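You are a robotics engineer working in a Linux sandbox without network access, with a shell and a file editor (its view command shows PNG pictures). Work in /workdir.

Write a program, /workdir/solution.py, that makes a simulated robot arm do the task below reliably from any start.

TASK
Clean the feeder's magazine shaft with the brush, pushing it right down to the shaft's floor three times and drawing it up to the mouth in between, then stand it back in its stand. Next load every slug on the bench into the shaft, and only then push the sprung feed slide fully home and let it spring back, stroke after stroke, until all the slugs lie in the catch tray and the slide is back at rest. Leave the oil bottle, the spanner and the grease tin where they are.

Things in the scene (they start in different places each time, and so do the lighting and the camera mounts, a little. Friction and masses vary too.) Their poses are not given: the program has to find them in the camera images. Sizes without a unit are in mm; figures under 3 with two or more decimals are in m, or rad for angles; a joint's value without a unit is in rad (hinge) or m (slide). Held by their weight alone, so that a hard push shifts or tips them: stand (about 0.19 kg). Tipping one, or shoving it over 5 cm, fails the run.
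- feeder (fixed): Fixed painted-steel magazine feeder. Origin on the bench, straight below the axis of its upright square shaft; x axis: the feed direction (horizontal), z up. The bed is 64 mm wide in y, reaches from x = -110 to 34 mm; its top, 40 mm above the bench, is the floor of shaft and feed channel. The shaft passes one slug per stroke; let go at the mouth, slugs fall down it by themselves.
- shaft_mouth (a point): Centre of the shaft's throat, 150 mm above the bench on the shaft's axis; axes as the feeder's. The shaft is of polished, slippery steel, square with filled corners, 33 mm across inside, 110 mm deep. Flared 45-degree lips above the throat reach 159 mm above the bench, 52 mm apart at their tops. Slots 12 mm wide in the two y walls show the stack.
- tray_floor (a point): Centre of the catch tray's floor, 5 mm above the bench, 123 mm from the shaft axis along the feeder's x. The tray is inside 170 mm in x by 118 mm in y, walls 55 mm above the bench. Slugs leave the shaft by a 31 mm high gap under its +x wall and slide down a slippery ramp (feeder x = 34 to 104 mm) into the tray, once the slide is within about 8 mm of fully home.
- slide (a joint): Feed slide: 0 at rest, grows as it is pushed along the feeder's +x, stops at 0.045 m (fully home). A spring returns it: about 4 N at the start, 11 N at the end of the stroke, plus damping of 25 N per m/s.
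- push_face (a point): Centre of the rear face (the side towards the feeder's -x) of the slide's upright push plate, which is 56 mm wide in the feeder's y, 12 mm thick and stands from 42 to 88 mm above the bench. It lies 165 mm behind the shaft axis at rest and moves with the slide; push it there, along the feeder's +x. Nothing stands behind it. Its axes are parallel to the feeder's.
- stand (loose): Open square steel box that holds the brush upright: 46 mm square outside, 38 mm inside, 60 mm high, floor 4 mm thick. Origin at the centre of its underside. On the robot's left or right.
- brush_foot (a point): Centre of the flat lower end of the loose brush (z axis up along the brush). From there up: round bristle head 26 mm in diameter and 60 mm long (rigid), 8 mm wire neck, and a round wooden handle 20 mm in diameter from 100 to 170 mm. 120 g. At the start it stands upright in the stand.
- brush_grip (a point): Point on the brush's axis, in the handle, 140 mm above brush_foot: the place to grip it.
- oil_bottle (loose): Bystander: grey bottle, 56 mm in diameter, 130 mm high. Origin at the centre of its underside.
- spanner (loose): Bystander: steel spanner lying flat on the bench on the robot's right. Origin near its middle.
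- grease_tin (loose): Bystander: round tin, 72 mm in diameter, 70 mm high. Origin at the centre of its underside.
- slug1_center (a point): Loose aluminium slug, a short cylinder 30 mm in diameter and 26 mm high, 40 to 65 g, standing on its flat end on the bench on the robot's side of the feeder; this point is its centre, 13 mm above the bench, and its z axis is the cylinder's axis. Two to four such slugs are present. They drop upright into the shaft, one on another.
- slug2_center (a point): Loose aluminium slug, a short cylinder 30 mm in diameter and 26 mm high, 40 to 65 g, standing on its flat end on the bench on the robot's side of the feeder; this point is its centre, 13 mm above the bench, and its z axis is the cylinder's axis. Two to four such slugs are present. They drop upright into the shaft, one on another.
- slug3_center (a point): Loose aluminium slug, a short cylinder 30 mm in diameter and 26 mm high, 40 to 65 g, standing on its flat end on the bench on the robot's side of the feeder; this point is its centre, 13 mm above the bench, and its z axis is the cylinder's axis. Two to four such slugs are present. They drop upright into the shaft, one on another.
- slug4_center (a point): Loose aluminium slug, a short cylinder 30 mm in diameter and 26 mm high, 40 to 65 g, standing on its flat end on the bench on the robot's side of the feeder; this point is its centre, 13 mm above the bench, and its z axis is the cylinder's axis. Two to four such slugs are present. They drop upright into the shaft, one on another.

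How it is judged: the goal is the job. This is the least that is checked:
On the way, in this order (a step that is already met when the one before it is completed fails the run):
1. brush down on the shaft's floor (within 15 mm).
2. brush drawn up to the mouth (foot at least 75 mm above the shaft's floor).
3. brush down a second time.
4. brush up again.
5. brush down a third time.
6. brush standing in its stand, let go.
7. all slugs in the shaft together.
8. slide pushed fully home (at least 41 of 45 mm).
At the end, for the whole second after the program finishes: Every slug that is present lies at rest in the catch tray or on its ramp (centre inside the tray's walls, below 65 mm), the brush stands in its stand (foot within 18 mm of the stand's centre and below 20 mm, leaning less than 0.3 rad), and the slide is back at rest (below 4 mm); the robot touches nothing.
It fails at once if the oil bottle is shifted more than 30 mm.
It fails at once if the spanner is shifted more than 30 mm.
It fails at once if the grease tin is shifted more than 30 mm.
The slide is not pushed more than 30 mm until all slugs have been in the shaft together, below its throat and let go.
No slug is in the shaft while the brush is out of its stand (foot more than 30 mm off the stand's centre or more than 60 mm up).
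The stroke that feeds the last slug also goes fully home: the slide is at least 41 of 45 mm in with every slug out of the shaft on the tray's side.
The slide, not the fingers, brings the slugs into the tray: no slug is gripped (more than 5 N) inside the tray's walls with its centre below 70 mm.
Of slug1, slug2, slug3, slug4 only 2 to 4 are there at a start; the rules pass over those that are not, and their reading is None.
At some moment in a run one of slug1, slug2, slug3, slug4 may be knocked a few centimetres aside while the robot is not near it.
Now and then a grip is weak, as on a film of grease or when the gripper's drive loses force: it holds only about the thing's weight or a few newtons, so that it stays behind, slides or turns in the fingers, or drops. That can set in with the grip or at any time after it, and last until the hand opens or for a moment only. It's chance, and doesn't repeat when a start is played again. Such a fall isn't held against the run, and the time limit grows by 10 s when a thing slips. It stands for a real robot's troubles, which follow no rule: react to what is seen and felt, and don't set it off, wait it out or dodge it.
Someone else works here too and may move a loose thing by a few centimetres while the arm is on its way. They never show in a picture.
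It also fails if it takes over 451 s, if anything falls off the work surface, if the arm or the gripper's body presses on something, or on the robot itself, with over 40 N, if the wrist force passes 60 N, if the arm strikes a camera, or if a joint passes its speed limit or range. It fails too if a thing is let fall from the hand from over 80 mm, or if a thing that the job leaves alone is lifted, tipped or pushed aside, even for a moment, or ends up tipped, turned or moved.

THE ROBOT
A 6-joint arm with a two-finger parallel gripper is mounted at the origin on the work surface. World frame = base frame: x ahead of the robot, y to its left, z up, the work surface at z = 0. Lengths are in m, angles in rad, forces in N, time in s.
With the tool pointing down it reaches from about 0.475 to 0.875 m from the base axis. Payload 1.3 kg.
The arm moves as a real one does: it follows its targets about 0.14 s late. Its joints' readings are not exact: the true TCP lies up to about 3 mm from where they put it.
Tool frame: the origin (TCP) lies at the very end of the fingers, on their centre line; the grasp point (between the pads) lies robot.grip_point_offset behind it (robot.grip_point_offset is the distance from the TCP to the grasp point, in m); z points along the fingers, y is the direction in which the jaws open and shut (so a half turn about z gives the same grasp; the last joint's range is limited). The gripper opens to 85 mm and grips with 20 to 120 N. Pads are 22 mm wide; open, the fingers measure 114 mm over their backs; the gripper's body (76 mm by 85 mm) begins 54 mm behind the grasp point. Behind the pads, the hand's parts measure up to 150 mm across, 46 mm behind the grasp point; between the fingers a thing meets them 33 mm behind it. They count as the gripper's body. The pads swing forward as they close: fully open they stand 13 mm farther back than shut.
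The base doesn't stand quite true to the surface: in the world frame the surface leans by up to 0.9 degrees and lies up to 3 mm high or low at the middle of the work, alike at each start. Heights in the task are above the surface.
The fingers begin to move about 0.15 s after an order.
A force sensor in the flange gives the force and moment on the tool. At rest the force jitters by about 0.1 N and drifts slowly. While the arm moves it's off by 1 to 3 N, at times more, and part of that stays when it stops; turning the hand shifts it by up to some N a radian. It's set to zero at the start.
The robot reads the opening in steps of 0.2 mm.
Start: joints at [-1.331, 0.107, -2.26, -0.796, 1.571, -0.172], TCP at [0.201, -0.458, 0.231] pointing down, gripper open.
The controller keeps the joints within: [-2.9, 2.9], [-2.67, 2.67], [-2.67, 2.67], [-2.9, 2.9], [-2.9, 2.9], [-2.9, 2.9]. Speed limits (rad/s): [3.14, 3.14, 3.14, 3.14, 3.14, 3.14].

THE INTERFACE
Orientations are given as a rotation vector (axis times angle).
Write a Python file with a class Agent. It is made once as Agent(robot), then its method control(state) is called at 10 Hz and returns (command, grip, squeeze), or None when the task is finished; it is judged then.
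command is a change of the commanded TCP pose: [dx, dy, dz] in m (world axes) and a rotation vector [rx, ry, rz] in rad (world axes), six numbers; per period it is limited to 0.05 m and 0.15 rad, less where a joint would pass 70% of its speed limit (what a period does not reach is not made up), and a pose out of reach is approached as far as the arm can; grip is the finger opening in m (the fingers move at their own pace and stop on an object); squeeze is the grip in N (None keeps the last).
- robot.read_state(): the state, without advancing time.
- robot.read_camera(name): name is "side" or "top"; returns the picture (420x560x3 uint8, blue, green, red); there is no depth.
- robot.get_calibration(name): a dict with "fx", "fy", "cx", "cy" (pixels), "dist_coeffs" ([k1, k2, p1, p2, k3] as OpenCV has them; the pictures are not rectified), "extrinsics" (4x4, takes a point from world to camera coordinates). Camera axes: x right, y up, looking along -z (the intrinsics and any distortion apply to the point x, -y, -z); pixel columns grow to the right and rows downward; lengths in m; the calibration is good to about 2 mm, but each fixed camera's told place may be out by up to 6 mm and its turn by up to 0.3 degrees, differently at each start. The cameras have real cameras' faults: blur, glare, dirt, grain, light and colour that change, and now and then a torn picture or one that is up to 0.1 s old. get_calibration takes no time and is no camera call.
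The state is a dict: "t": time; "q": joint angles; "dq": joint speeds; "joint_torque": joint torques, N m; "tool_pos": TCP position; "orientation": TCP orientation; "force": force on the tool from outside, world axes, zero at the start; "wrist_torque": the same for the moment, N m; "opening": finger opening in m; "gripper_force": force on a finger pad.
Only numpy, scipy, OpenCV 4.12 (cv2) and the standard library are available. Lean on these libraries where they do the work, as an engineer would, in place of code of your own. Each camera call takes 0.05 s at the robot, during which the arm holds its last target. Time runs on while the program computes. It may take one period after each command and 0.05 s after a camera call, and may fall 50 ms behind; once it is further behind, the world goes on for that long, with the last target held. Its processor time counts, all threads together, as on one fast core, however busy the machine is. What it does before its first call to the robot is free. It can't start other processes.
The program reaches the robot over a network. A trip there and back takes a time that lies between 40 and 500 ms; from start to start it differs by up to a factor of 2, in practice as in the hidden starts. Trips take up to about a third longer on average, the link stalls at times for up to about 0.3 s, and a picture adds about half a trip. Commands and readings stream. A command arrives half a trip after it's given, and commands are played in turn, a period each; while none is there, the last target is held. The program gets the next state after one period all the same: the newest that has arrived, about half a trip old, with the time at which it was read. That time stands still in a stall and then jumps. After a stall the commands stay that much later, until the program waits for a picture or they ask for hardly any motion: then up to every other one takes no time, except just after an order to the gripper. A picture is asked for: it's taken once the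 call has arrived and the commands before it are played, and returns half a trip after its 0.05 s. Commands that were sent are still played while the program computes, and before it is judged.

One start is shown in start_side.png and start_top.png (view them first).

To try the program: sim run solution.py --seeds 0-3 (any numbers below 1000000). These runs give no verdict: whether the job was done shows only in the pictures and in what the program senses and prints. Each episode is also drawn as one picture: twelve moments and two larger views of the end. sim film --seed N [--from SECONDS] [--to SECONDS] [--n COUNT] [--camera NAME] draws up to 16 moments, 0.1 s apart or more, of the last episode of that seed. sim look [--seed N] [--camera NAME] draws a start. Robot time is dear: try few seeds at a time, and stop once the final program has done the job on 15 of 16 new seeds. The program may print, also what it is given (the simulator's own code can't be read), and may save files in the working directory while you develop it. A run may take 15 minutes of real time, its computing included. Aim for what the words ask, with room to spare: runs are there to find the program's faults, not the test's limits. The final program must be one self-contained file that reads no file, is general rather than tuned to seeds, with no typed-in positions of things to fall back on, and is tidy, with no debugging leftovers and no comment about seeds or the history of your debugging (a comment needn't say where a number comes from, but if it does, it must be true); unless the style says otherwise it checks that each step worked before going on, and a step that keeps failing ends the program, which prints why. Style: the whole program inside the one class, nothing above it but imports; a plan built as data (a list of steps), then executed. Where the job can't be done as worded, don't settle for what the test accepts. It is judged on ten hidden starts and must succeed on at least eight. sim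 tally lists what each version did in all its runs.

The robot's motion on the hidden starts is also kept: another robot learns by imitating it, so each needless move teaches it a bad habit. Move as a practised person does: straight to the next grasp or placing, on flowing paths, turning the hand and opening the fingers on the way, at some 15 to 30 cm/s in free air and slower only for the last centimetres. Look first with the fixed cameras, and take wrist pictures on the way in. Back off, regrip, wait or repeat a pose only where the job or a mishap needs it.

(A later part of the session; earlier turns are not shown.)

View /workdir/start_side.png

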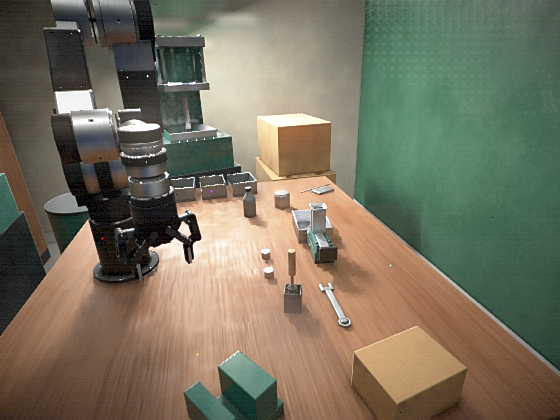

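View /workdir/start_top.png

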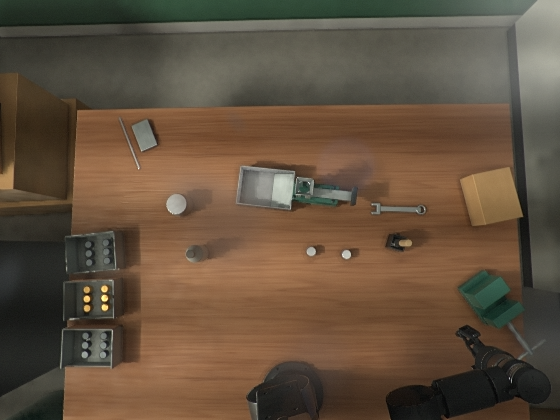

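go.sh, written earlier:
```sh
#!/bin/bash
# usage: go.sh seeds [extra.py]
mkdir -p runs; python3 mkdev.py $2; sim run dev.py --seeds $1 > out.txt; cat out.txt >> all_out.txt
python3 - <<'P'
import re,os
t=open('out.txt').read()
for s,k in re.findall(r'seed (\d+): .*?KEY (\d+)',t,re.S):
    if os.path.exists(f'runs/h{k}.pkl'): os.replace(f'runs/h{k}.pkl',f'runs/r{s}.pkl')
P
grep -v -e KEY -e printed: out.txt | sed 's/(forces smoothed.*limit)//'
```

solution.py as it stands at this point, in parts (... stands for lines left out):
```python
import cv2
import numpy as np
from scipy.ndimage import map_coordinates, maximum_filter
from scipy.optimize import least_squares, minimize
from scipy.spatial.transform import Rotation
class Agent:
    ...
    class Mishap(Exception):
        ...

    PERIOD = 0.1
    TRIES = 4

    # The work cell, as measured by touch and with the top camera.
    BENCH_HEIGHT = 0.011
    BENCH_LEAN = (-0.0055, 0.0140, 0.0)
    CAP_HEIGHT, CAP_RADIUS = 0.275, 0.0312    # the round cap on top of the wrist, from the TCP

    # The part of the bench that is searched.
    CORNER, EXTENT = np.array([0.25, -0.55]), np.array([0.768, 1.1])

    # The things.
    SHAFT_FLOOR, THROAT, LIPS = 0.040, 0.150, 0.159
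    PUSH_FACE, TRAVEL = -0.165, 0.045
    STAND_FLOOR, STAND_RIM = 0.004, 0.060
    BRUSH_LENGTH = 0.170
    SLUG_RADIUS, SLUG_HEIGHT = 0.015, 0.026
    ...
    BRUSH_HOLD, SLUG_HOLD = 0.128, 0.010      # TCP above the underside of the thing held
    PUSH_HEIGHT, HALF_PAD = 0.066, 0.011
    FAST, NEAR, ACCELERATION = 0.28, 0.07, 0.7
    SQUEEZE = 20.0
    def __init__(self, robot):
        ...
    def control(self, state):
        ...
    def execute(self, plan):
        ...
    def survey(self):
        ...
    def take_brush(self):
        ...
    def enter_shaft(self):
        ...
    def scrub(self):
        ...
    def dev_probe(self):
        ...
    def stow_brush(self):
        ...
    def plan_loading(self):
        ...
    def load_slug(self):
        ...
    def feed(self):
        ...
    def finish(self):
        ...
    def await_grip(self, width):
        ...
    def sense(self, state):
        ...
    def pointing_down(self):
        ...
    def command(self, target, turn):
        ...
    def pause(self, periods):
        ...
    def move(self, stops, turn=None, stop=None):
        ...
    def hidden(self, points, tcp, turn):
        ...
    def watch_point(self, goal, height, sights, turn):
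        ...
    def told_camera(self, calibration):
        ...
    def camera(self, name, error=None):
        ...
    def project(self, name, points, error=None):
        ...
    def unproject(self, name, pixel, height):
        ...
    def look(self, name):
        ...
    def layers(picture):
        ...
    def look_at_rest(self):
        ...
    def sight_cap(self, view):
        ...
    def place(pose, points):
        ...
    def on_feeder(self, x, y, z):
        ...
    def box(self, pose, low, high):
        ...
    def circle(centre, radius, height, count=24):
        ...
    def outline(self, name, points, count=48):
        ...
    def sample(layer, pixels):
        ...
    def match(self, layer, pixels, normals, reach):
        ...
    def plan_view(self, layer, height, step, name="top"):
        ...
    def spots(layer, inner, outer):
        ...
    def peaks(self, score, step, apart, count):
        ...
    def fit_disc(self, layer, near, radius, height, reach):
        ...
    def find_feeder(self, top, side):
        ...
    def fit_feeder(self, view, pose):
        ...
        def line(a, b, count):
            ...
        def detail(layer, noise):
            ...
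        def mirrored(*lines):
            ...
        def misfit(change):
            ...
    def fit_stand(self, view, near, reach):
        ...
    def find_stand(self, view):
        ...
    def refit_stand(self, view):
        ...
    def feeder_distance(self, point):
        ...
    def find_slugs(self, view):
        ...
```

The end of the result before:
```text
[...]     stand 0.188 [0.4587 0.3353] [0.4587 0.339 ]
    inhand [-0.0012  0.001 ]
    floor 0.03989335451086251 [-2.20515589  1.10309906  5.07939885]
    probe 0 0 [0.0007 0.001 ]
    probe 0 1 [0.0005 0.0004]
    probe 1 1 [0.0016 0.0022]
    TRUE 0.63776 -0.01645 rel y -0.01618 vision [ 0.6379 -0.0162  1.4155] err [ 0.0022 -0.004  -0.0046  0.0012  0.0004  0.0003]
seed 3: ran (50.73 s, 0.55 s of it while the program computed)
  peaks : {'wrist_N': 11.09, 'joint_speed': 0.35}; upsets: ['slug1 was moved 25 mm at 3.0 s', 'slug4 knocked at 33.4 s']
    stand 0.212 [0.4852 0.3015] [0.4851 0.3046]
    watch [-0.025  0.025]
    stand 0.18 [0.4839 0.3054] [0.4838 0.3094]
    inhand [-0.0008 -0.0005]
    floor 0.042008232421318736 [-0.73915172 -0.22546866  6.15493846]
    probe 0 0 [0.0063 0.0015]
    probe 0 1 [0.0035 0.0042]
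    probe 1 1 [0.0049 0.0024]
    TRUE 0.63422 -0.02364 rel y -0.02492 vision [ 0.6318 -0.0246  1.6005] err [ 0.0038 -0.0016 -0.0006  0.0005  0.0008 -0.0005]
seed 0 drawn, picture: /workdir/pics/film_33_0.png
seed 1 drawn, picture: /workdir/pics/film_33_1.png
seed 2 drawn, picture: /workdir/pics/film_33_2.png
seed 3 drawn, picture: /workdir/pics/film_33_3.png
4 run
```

```bash
cd /workdir; cat > plot.py <<'E'
import pickle,sys,numpy as np,cv2
def plot(ax,series,t,title,w=1800,h=230):
    im=np.full((h,w,3),255,'u1');lo=min(np.min(s) for s in series);hi=max(np.max(s) for s in series)+1e-9
    X=lambda t_:((t_-t[0])/(t[-1]-t[0])*(w-60)+50)
    for k in range(int(t[0])+1,int(t[-1])+1):cv2.line(im,(int(X(k)),0),(int(X(k)),h),(225,225,225));cv2.putText(im,str(k),(int(X(k)),h-3),0,.35,(0,0,0))
    for v in np.linspace(lo,hi,5):y=int(h-15-(v-lo)/(hi-lo)*(h-30));cv2.line(im,(45,y),(w,y),(225,225,225));cv2.putText(im,'%.1f'%v,(0,y+4),0,.4,(0,0,0))
    for s,c in zip(series,[(0,0,255),(0,160,0),(255,0,0),(0,0,0)]):cv2.polylines(im,[np.c_[X(t),h-15-(s-lo)/(hi-lo)*(h-30)].astype('i4')],False,c,1,cv2.LINE_AA)
    cv2.putText(im,title,(60,14),0,.5,(0,0,0));ax.append(im)
ax=[]
for sd in sys.argv[1].split(','):
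    L=[l for l in pickle.load(open(f'runs/r{sd}.pkl','rb'))['log'] if float(sys.argv[2])<=l['t']<=float(sys.argv[3])]
    g=lambda k:np.array([l[k] for l in L]);t=g('t')
    for w in sys.argv[4].split(','):
        if w=='xy':P=g('pos')[:,:2];plot(ax,list(((P-np.median(P,0))*1e3).clip(-10,10).T),t,sd+' xy-%s'%(np.median(P,0)*1e3).round(1))
        elif w=='pos':plot(ax,list(g('pos').T*1e3),t,sd+' pos')
        elif w=='z':plot(ax,[g('pos')[:,2]*1e3,g('cmd')[:,2]*1e3],t,sd+' z')
        elif w=='y':plot(ax,[g('pos')[:,1]*1e3,g('cmd')[:,1]*1e3],t,sd+' y')
        elif w=='o':plot(ax,[g('o')*1e3,g('pf')],t,sd+' opening, pad force')
        else: plot(ax,list(g(w).T),t,sd+' '+w)
cv2.imwrite('z.png',np.vstack(ax))
E
python3 plot.py 0,1,2,3 14 38 xy,tq
```

View /workdir/z.png

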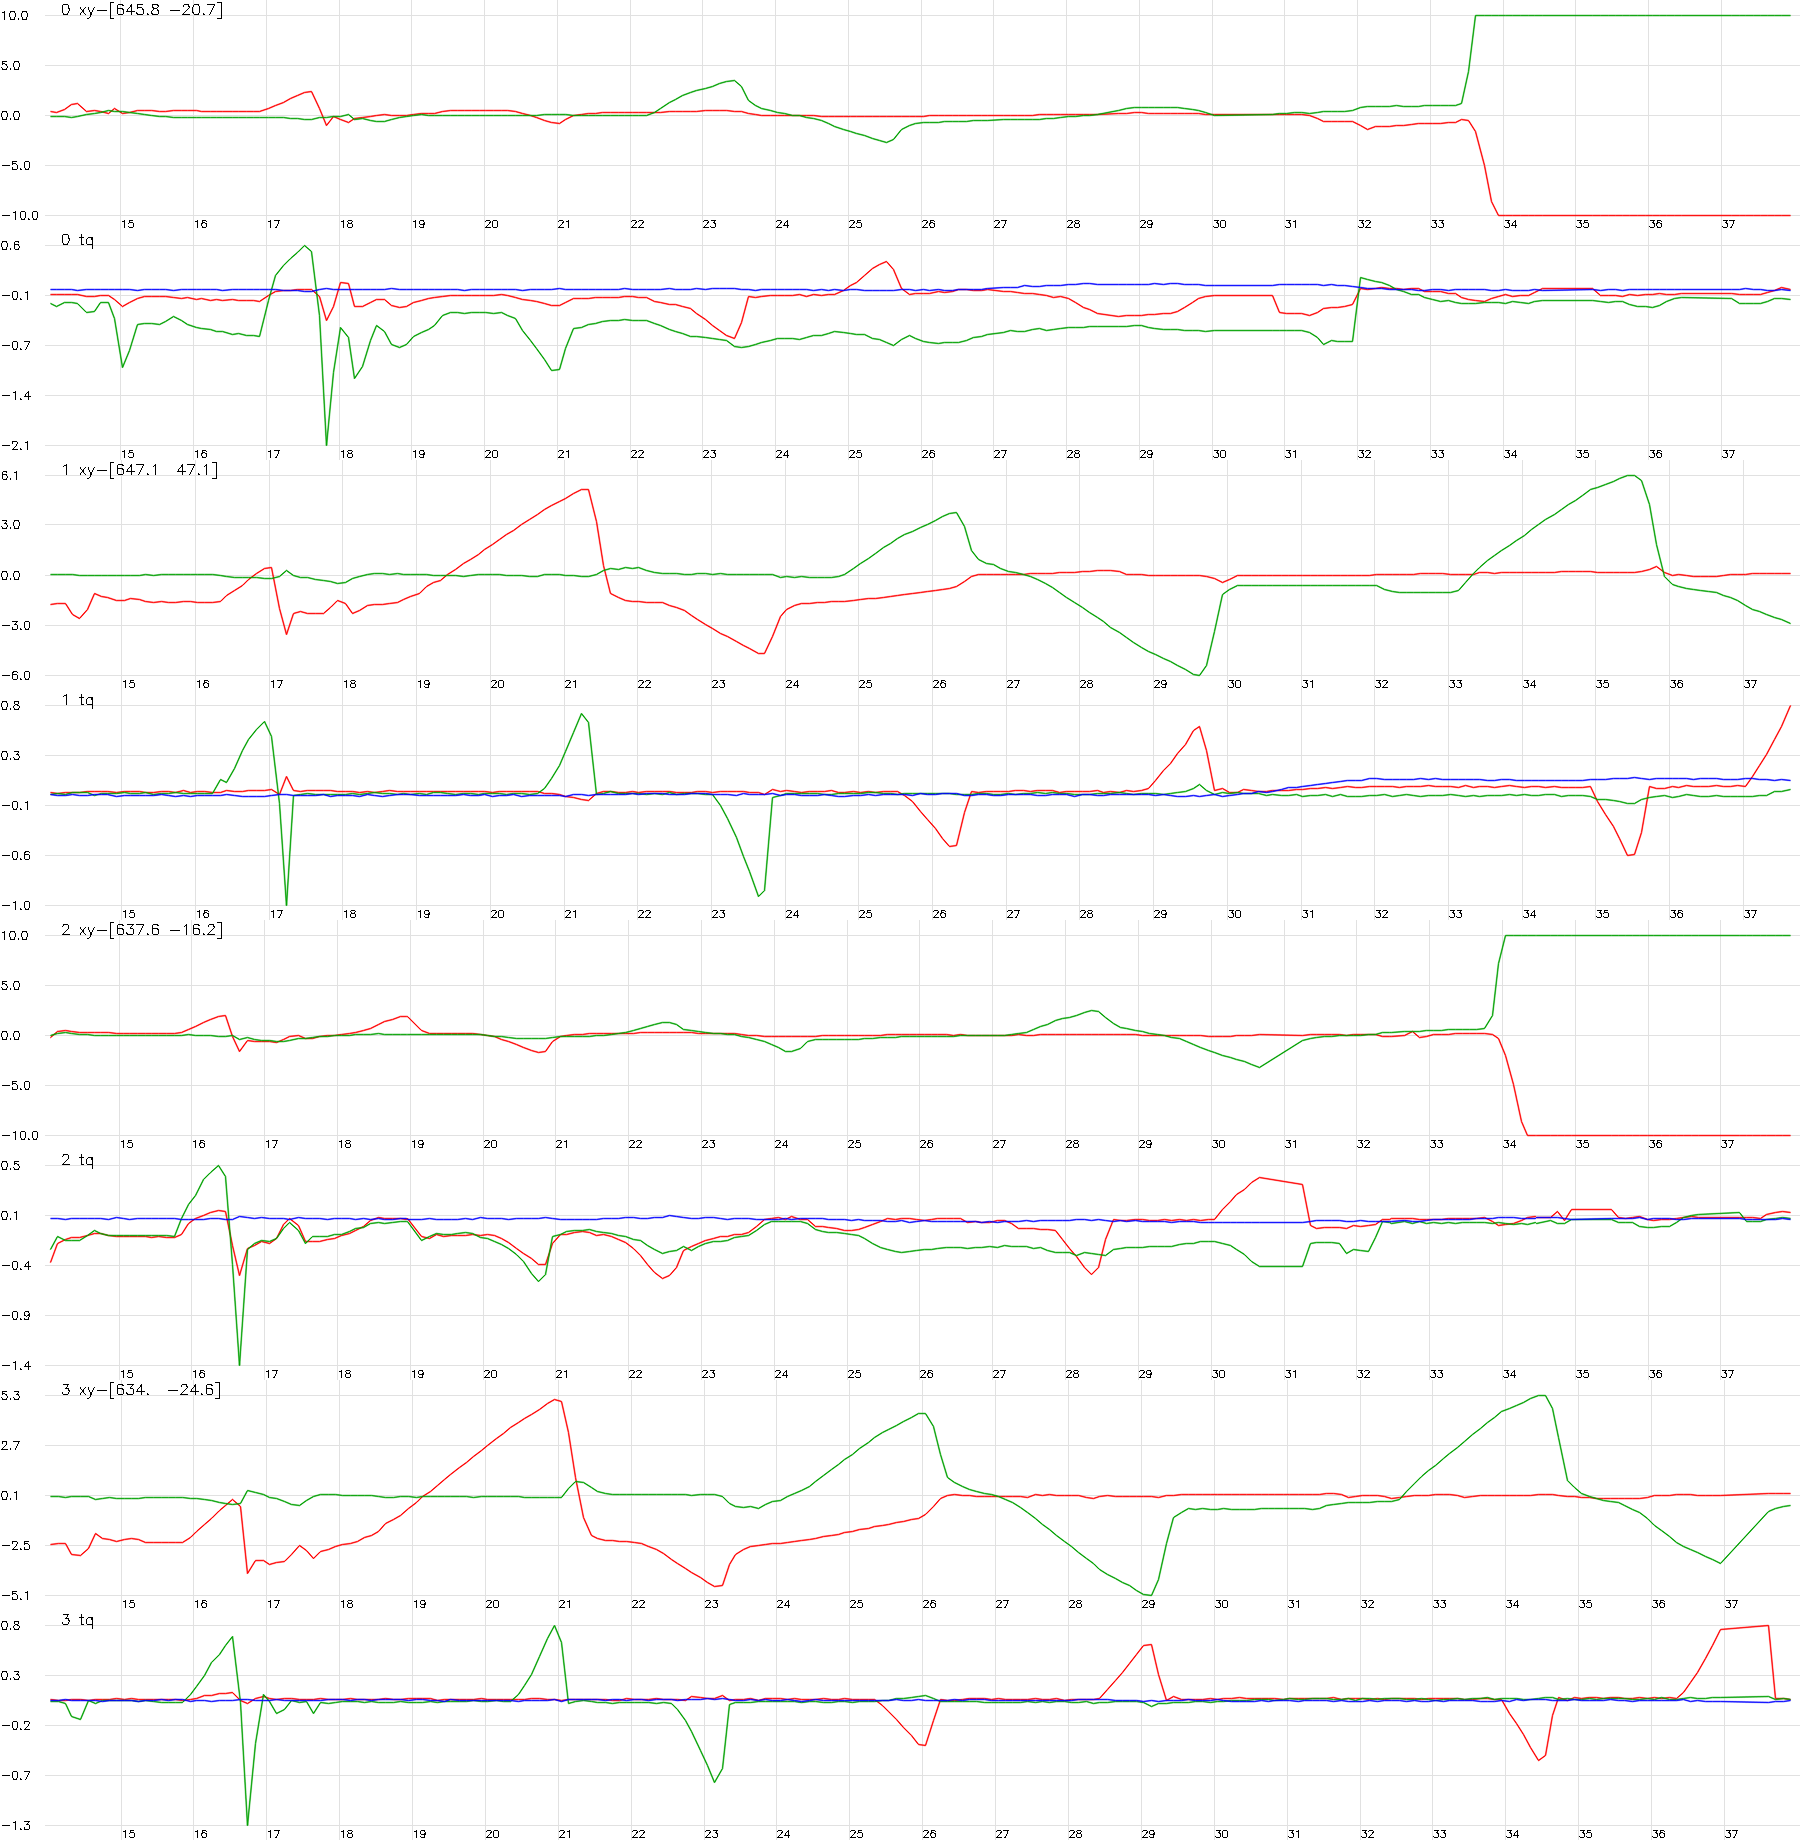

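```bash
cd /workdir; cat > cap.py <<'E'
import pickle,glob,numpy as np,cv2,sys
from solution import Agent,least_squares,minimize
class R:
    def __init__(s,c):s.c=c
    def get_calibration(s,n):return s.c[n]
np.set_printoptions(precision=2,suppress=True,linewidth=200)
obs=[];T=[]
for sd in (0,1,2,3,5):
    d=pickle.load(open(f'runs/r{sd}.pkl','rb'));cal=d['cal'];ps=[(p['im'],p['st']) for p in d['pics'][1:] if p['name']=='top' and abs(p['st']['dq']).max()<.02]
    a=Agent(R(cal));o=[]
    for im,st in ps:
        a.sense(st);v=a.layers(im);best=[]
        cap=a.position+a.turn.apply([0,0,-a.CAP_HEIGHT]);centre=a.project('top',cap)
        for r in np.arange(.029,.034,.00025):
            pixels,normals=a.outline('top',a.circle(cap,r,cap[2],72),72)
            down, back = (a.project("top", cap * scale) - centre for scale in ([1, 1, 0.8], [0.9, 0.9, 1]))
            free = (normals @ down < 1.0) & (normals @ back < 0.35 * np.linalg.norm(back))
            sh,rise=a.match(v['light'],pixels[free],normals[free],6);best.append((rise,r*1e3,*sh))
        b=best[9];print(sd,a.position*1e3,a.turn.apply([0,0,1e3])[:2],free.sum(),np.array(max(best)),np.array(b))
        if b[0]>.25 and np.linalg.norm(down)>8:o.append((a.position,a.turn,centre+b[2:]))
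        if sd in(0,2):
            c=centre.round().astype(int);k=7;t=cv2.resize((255*(im[c[1]-28:c[1]+28,c[0]-28:c[0]+28]/255)**.7).astype('u1'),None,fx=k,fy=k,interpolation=cv2.INTER_CUBIC)
            pixels,normals=a.outline('top',a.circle(cap,.03125,cap[2],72),72)
            for u in pixels[free]+b[2:]:cv2.circle(t,tuple(((u-c+28.5)*k).astype(int)),1,(0,0,255),-1)
            T.append(t)
    obs.append((a,o));print()
T=T[:15];cv2.imwrite('z.png',np.vstack([np.hstack(T[i:i+5]) for i in (0,5,10)]))
def res(x):
    r=[]
    for i,(a,o) in enumerate(obs):
        e=x[2+6*i:8+6*i];r+=list(e)
        for p,t,u in o: r+=list((a.project('top',p+t.apply([0,0,-x[0]])+x[1]*np.r_[p[:2]/np.hypot(*p[:2]),0],e*np.repeat([.003,.002],3))-u)/.3)
    return r
f=least_squares(res,np.r_[.275,0,np.zeros(6*len(obs))],loss='soft_l1');print(f.x[:2]*1e3,f.x[2:].reshape(-1,6),np.round(f.fun*.3,2))
E
python3 cap.py
```

View /workdir/z.png

```text
0 [465.02 364.47 209.48] [ -4.27 -11.8 ] 31 [ 0.36 30.25 -0.58 -4.17] [ 0.36 31.25 -0.08 -3.83]
0 [467.82 359.1  132.06] [0.12 0.25] 30 [ 0.22 31.5   0.5  -3.75] [ 0.22 31.25  0.42 -3.83]
0 [644.99 -21.25 303.09] [0.13 0.07] 38 [ 0.75 31.    0.75 -3.58] [ 0.75 31.25  0.83 -3.41]
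0 [645.77 -20.69 267.88] [ 0.17 -0.78] 38 [ 0.75 30.75  1.33 -3.42] [ 0.75 31.25  1.25 -3.08]
0 [600.12 249.44 299.99] [0.08 0.08] 32 [ 0.61 30.25 -0.25 -4.83] [ 0.6  31.25  0.25 -4.33]
0 [450.11 250.2  350.1 ] [0.48 0.18] 28 [ 0.28 31.5   0.33 -3.75] [ 0.28 31.25  0.17 -3.83]
0 [ 749.77 -199.81  299.41] [-0.54  0.31] 37 [ 0.66 31.25  2.17 -2.75] [ 0.66 31.25  2.17 -2.75]
0 [ 500.22 -299.67  350.31] [ 0.44 -0.64] 30 [ 0.86 31.5   1.58 -2.  ] [ 0.86 31.25  1.75 -2.08]

1 [436.87 317.23 209.51] [  0.15 -12.55] 30 [ 0.37 32.   -2.17  3.17] [ 0.37 31.25 -2.5   3.08]
1 [475.77 302.28 131.9 ] [ 0.1  -0.05] 31 [ 0.65 30.25 -3.    2.33] [ 0.65 31.25 -2.5   2.5 ]
1 [645.29  47.69 303.18] [0.12 0.18] 37 [ 0.7  32.25 -1.92  3.67] [ 0.68 31.25 -2.08  3.  ]
1 [647.07  45.34 267.93] [ 0.01 -2.33] 38 [ 0.65 32.5  -1.33  3.67] [ 0.62 31.25 -1.42  2.83]
1 [600.14 249.69 300.  ] [0.57 0.01] 33 [ 0.65 30.5  -3.    2.83] [ 0.64 31.25 -2.58  3.08]
1 [450.12 250.34 350.13] [0.77 0.34] 29 [ 0.62 31.25 -3.    3.5 ] [ 0.62 31.25 -3.    3.5 ]
1 [ 749.79 -199.73  299.52] [-0.26  0.18] 37 [ 0.63 30.25 -0.75  3.  ] [ 0.6  31.25 -0.92  3.5 ]
1 [ 500.24 -299.6   350.25] [ 0.61 -0.5 ] 31 [ 0.7  30.   -0.92  3.17] [ 0.68 31.25 -1.67  3.58]

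2 [438.77 357.38 209.54] [ -3.82 -11.9 ] 30 [ 0.34 29.   -2.   -1.33] [ 0.29 31.25 -0.58 -1.58]
2 [458.81 339.32 131.96] [0.03 0.09] 30 [ 0.32 30.75  0.67 -2.92] [ 0.32 31.25  0.92 -2.92]
2 [638.89 -17.82 303.08] [0.04 0.14] 38 [ 0.87 31.25  1.42 -2.83] [ 0.87 31.25  1.42 -2.83]
2 [637.58 -16.74 267.8 ] [-0.25 -1.82] 38 [ 0.88 31.25  1.83 -2.75] [ 0.88 31.25  1.83 -2.75]
2 [600.11 249.43 300.14] [0.56 0.01] 33 [ 0.78 30.    0.   -4.41] [ 0.76 31.25  0.5  -3.75]
2 [450.13 250.24 350.15] [ 0.91 -0.16] 29 [ 0.54 31.75  0.42 -2.34] [ 0.53 31.25  0.16 -2.58]
2 [ 749.62 -199.72  298.95] [-1.08  0.57] 36 [ 0.73 31.25  3.58 -2.92] [ 0.73 31.25  3.58 -2.92]
2 [ 500.29 -299.55  350.47] [ 0.75 -0.79] 30 [ 0.85 32.25  3.08 -0.83] [ 0.84 31.25  3.59 -1.33]

3 [461.64 321.19 209.53] [ -1.59 -12.46] 30 [ 0.32 31.25  2.25 -0.5 ] [ 0.32 31.25  2.25 -0.5 ]
3 [483.99 309.64 131.86] [0.   0.02] 31 [ 0.54 33.25  2.75 -0.25] [ 0.51 31.25  1.83 -0.83]
3 [632.22 -24.21 303.1 ] [0.01 0.19] 38 [ 0.7  31.25  2.33 -1.17] [ 0.7  31.25  2.33 -1.17]
3 [634.17 -25.33 267.96] [-0.06 -1.26] 38 [ 0.68 31.    2.83 -1.25] [ 0.68 31.25  2.75 -1.08]
3 [600.04 249.51 300.03] [0.23 0.09] 34 [ 0.73 30.    1.42 -2.17] [ 0.71 31.25  1.92 -1.5 ]
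3 [450.1  250.23 350.17] [ 0.81 -0.07] 28 [ 0.53 34.    3.42  0.33] [ 0.5  31.25  1.59 -0.25]
3 [ 749.71 -199.72  299.38] [-0.55  0.38] 36 [ 0.69 31.5   3.67 -1.33] [ 0.69 31.25  3.75 -1.42]
3 [ 500.25 -299.56  350.34] [ 0.58 -0.56] 30 [ 0.82 32.25  3.75  0.  ] [ 0.81 31.25  4.33 -0.25]

5 [ 354.44 -369.73  219.25] [ -3.47 -11.58] 29 [ 0.11 34.    1.83  4.84] [ 0.11 31.25 -0.33  1.08]
5 [ 444.99 -331.09  132.17] [ -3.2  -12.33] 30 [ 0.59 31.    0.92  1.42] [ 0.59 31.25  0.83  1.42]
5 [655.08  35.37 302.99] [ -3.36 -12.21] 37 [ 0.6  30.    2.75 -0.42] [ 0.58 31.25  2.75  0.5 ]
5 [ 473.51 -182.45  298.47] [ -2.44 -12.38] 28 [ 0.63 31.5   0.75  1.08] [ 0.63 31.25  0.92  1.  ]
5 [ 399.68 -285.5   133.16] [ -2.99 -12.47] 28 [ 0.59 30.    1.25  1.17] [ 0.59 31.25  0.66  1.33]
5 [443.01 -34.41  10.07] [ -2.39 -11.92] 42 [ 0.35 30.25  1.5   0.58] [ 0.34 31.25  1.5   1.  ]
5 [653.14  35.52 163.86] [ -3.01 -12.18] 39 [ 0.55 31.    2.    0.25] [ 0.55 31.25  2.    0.42]
5 [469.42  48.02  10.15] [ -2.59 -11.96] 44 [ 0.47 34.    2.08  1.59] [ 0.31 31.25  2.41  0.08]
5 [651.68  36.31 163.91] [ -2.92 -12.24] 39 [ 0.53 30.    1.92 -0.17] [ 0.52 31.25  2.16  0.58]

[278.98  -0.54] [[ 0.43 -1.46  0.13  0.8   0.16  2.96]
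 [-0.82  1.74  0.23 -0.67 -0.93  0.86]
 [ 0.71 -0.92 -1.26  1.03  0.55  2.25]
 [ 0.77 -0.17 -0.49  0.57  1.81  0.57]
 [ 0.93  0.06  2.08 -0.41  0.38  3.59]] [ 0.13 -0.44  0.04  0.24  0.05  0.89 -0.05  0.11  0.45  0.12 -0.05 -0.05  0.2   0.29 -0.22 -0.1  -0.13 -0.22 -0.04 -0.04 -0.24  0.52  0.07 -0.2  -0.28  0.26 -0.08 -0.1   0.24  0.19  0.09 -0.02 -0.5
  0.05  0.09 -0.21  0.12  0.06 -0.51 -0.55  0.16  0.29  0.21 -0.28 -0.38  0.31  0.16  0.67  0.4  -0.95 -0.81  0.53  0.6  -0.02  0.08  0.05 -0.01  0.46 -0.13 -0.04 -0.37 -0.06 -0.   -0.1   0.23 -0.05
 -0.15  0.17  0.54  0.17 -0.56 -0.14 -0.05  0.18  0.48  0.1  -0.01  0.07 -0.05  0.43  0.19 -0.3  -0.12 -0.11 -0.02 -0.08  0.28  0.02  0.62 -0.12  0.11  1.08 -0.03 -0.06 -0.3   0.09  0.35  0.12  0.05
 -0.15  0.04  0.06 -0.13 -0.1 ]
```

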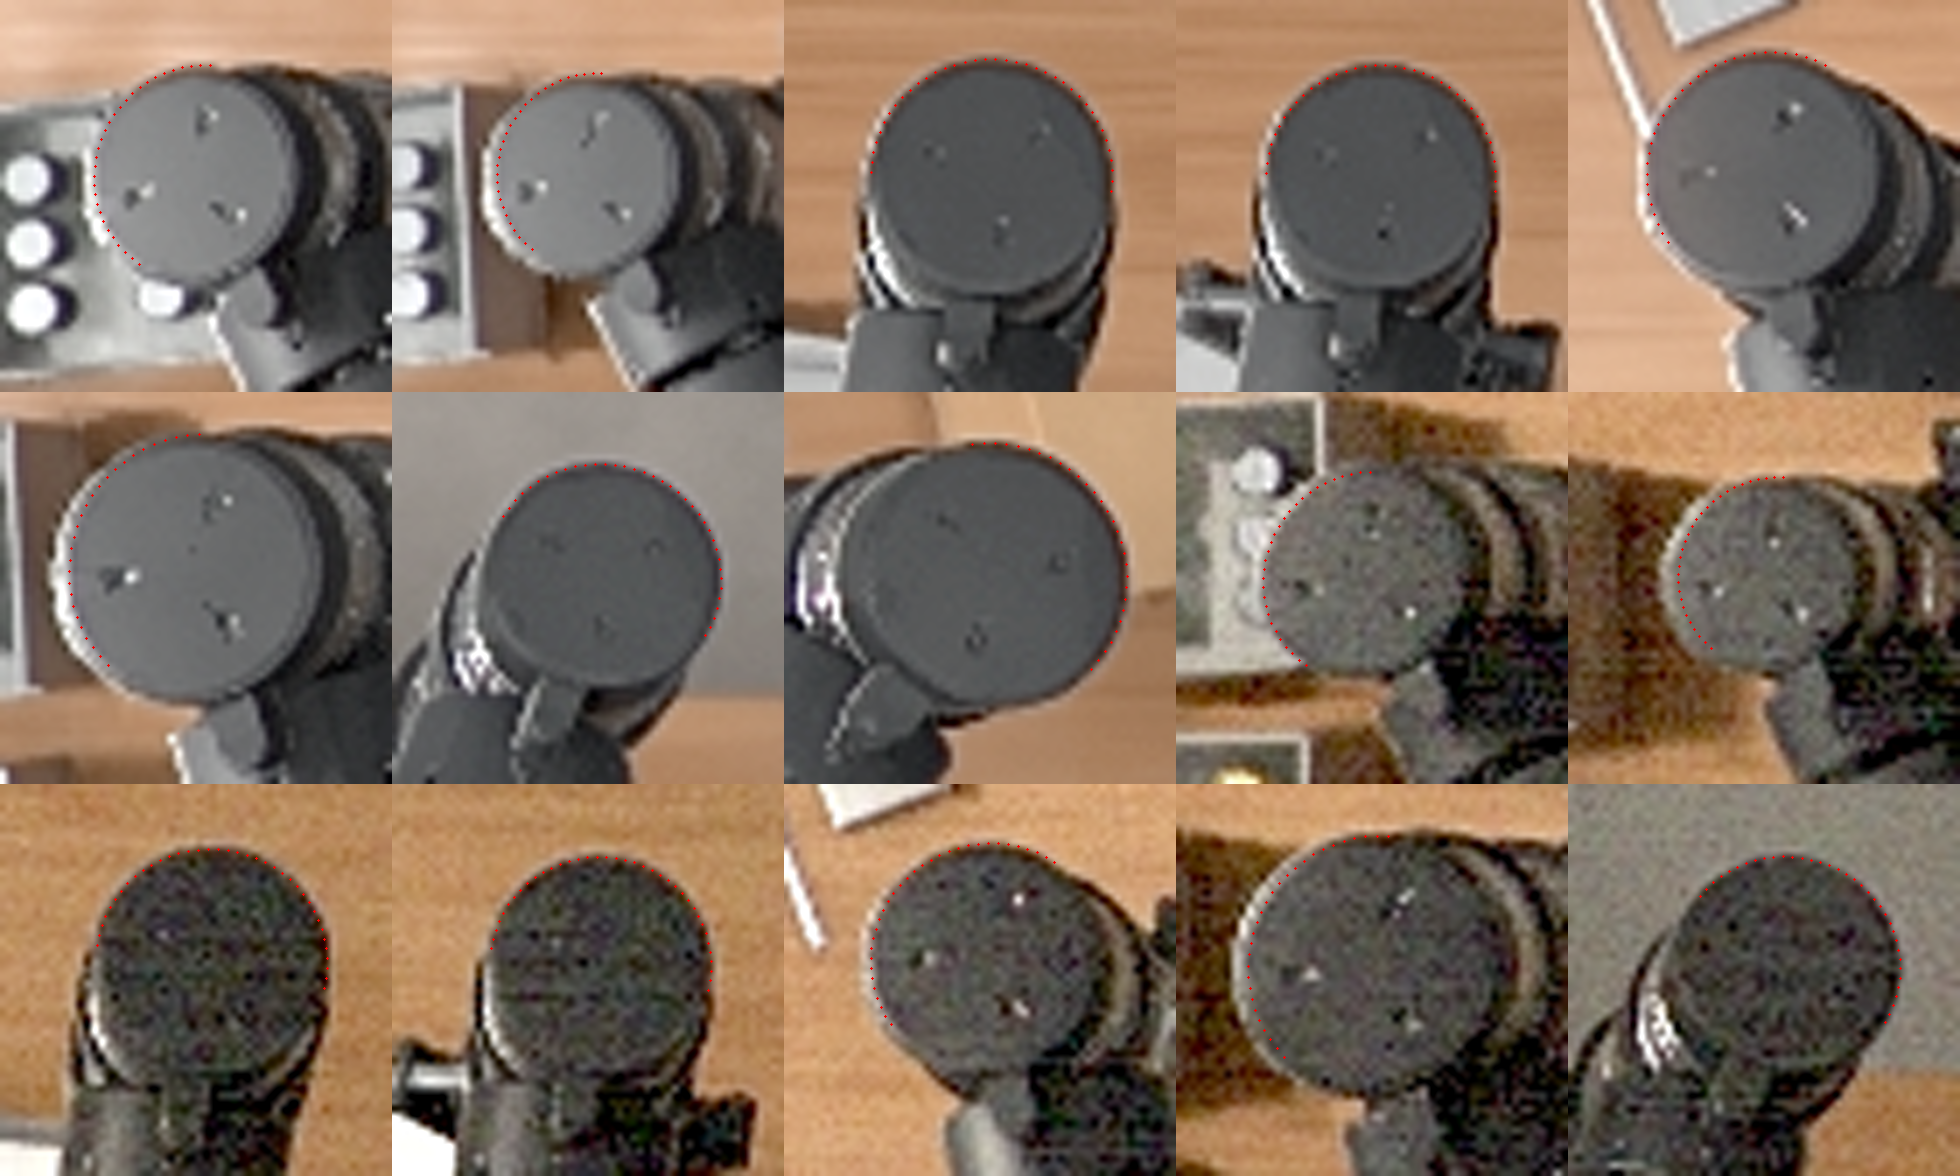

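```bash
cd /workdir; sed -i 's/0.275, 0.0312/0.279, 0.0312/' solution.py; cat > x_probe.py <<'E'
class Agent(Logged):
    def sense(s,st):
        super().sense(st);s.tq=st['wrist_torque']
    def enter_shaft(s):
        yield from super().enter_shaft()
        s.f0=s.tq
    def dev_probe(s):
        h=s.brush_hold
        yield from s.move([(s.on_feeder(0.0,-.002,h+.14),.15,0)])
        c=s.target.copy();res=[]
        for ax in (0,1):
            r=[]
            for sg in (1,-1):
                d=np.zeros(3);d[ax]=sg
                yield from s.pause(5)
                yield from s.move([(c+d*.009,.004,0)],stop=lambda:(s.tq-s.f0)@np.cross([0,0,1],d)>.2)
                r.append((s.position-c)@d-((s.tq-s.f0)@np.cross([0,0,1],d))/450)
                yield from s.move([(c,.03,0)])
            c[ax]+=(r[0]-r[1])/2;print('probe',ax,np.round(r,4))
        print('TRUE-vision',((c[:2]-s.feeder[:2])*1e3).round(1),'err',s.errors['top'].round(4))
        s.feeder[0]=c[0];s.sight_cap=lambda v:None
        yield from s.move([(s.on_feeder(0,0,s.floor+.002),.15,0)])
    def feed(s):
        rest = s.PUSH_FACE - s.HALF_PAD;z = s.PUSH_HEIGHT
        if s.home is None:
            s.home=1
            yield from s.move([(s.on_feeder(-0.03, 0, 0.20), s.FAST, 0.03)])
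            s.grip = 0.0
            yield from s.move([(s.on_feeder(rest - 0.02, 0, 0.17), s.FAST, 0.06), (s.on_feeder(rest - 0.01, 0, z), 0.15, 0)])
        yield from s.look_at_rest()
        f0=s.force;along = s.on_feeder(1, 0, 0) - s.on_feeder(0, 0, 0)
        yield from s.move([(s.on_feeder(rest + 0.056, 0, z), 0.007, 0)],stop=lambda: (f0 - s.force) @ along > 15)
        print('home %.1f'%(1e3*((s.position - s.on_feeder(0, 0, 0)) @ along-rest)),s.time)
        yield from s.move([(s.on_feeder(rest - 0.006, 0, z), 0.09, 0)])
E
./go.sh 5,7,8,12 x_probe.py
```

```text
seed 5: ran (81.07 s, 0.53 s of it while the program computed)
  peaks : {'wrist_N': 22.26, 'joint_speed': 0.39}; upsets: ['slug3 knocked at 75.3 s']
    stand 0.092 [ 0.4438 -0.3352] [ 0.4438 -0.3328]
    watch [-0.014 -0.014]
    stand 0.066 [ 0.4468 -0.3339] [ 0.4478 -0.3318]
    inhand [-0.0007  0.0001]
    floor 0.040332716452059186 [-0.57668172 -0.35441813  4.18299151]
    probe 0 [0.0024 0.0036]
    probe 1 [0.0065 0.0006]
    TRUE-vision [1.4 2.8] err [ 0.003   0.0012  0.0045 -0.0004 -0.0003  0.0059]
    watch [ 0.014 -0.014]
    restand 0.3418804 [ 0.4439 -0.33  ]
    home 44.0 65.9083
    home 43.9 76.3333
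    Done after 79.6 s: 2 slugs fed into the tray.
seed 7: ran (116.39 s, 0.73 s of it while the program computed)
  peaks : {'wrist_N': 20.84, 'joint_speed': 0.46}; upsets: ['slug2 knocked at 30.2 s']
    stand 0.199 [0.4879 0.3241] [0.4873 0.3263]
    watch [-0.008  0.018]
    stand 0.174 [0.4876 0.3296] [0.4873 0.3317]
    inhand [-0.0009 -0.0005]
    floor 0.04016319768030796 [-0.37552445  0.03446763  4.58643722]
    probe 0 [0.0024 0.0045]
    probe 1 [0.0048 0.0024]
    TRUE-vision [0.9 1. ] err [ 0.0018  0.0002  0.0056  0.0003  0.0014 -0.    ]
    watch [0.035 0.   ]
    restand 0.5918885 [0.4869 0.3279]
    home 44.1 81.1417
    home 44.1 91.3917
    home 44.1 101.625
    home 44.1 111.85
    Done after 114.9 s: 4 slugs fed into the tray.
seed 8: ran (118.21 s, 0.72 s of it while the program computed)
  peaks : {'wrist_N': 33.04, 'joint_speed': 0.41}; upsets: ['slug4 knocked at 15.6 s', 'slug1 was moved 16 mm at 40.3 s']
    stand 0.234 [ 0.4904 -0.3398] [ 0.4889 -0.3393]
    watch [-0.008 -0.018]
    stand 0.182 [ 0.4945 -0.3324] [ 0.4925 -0.3304]
    inhand [-0.0012  0.    ]
    floor 0.04085993728663054 [-0.62945538  0.57415747  6.19904092]
    probe 0 [0.0024 0.0043]
    probe 1 [0.0061 0.0013]
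    TRUE-vision [1.  2.6] err [ 0.0061  0.0009 -0.0018 -0.0006  0.0009  0.0037]
    watch [ 0.014 -0.014]
    restand 0.49739838 [ 0.4931 -0.3308]
    home 43.7 82.7083
    home 43.7 93.0417
    home 43.6 103.275
    home 43.6 113.4917
    Done after 116.7 s: 4 slugs fed into the tray.
seed 12: stopped at 48.18 s: the force at the wrist passed 60 N (48.18 s, 0.64 s of it while the program computed)
  peaks : {'wrist_N': 62.87, 'joint_speed': 0.34}; upsets: ['slug2 knocked at 15.2 s']
    stand 0.115 [0.4903 0.3551] [0.4939 0.355 ]
    watch [-0.008  0.018]
    stand 0.102 [0.4901 0.3556] [0.4961 0.3549]
    inhand [-0.0003 -0.0005]
    floor 0.03990068454500065 [-1.71246104  0.29650299  5.48899773]
    probe 0 [0.0028 0.0043]
    probe 1 [0.0049 0.0025]
    TRUE-vision [1.2 1. ] err [-0.0006  0.0023  0.0016 -0.0002 -0.0004  0.0013]
    watch [0.014 0.014]
    restand 0.35600105 [0.4898 0.3537]
seed 5 drawn, picture: /workdir/pics/film_37_5.png
seed 7 drawn, picture: /workdir/pics/film_37_7.png
seed 8 drawn, picture: /workdir/pics/film_37_8.png
seed 12 drawn, picture: /workdir/pics/film_37_12.png
4 run
```

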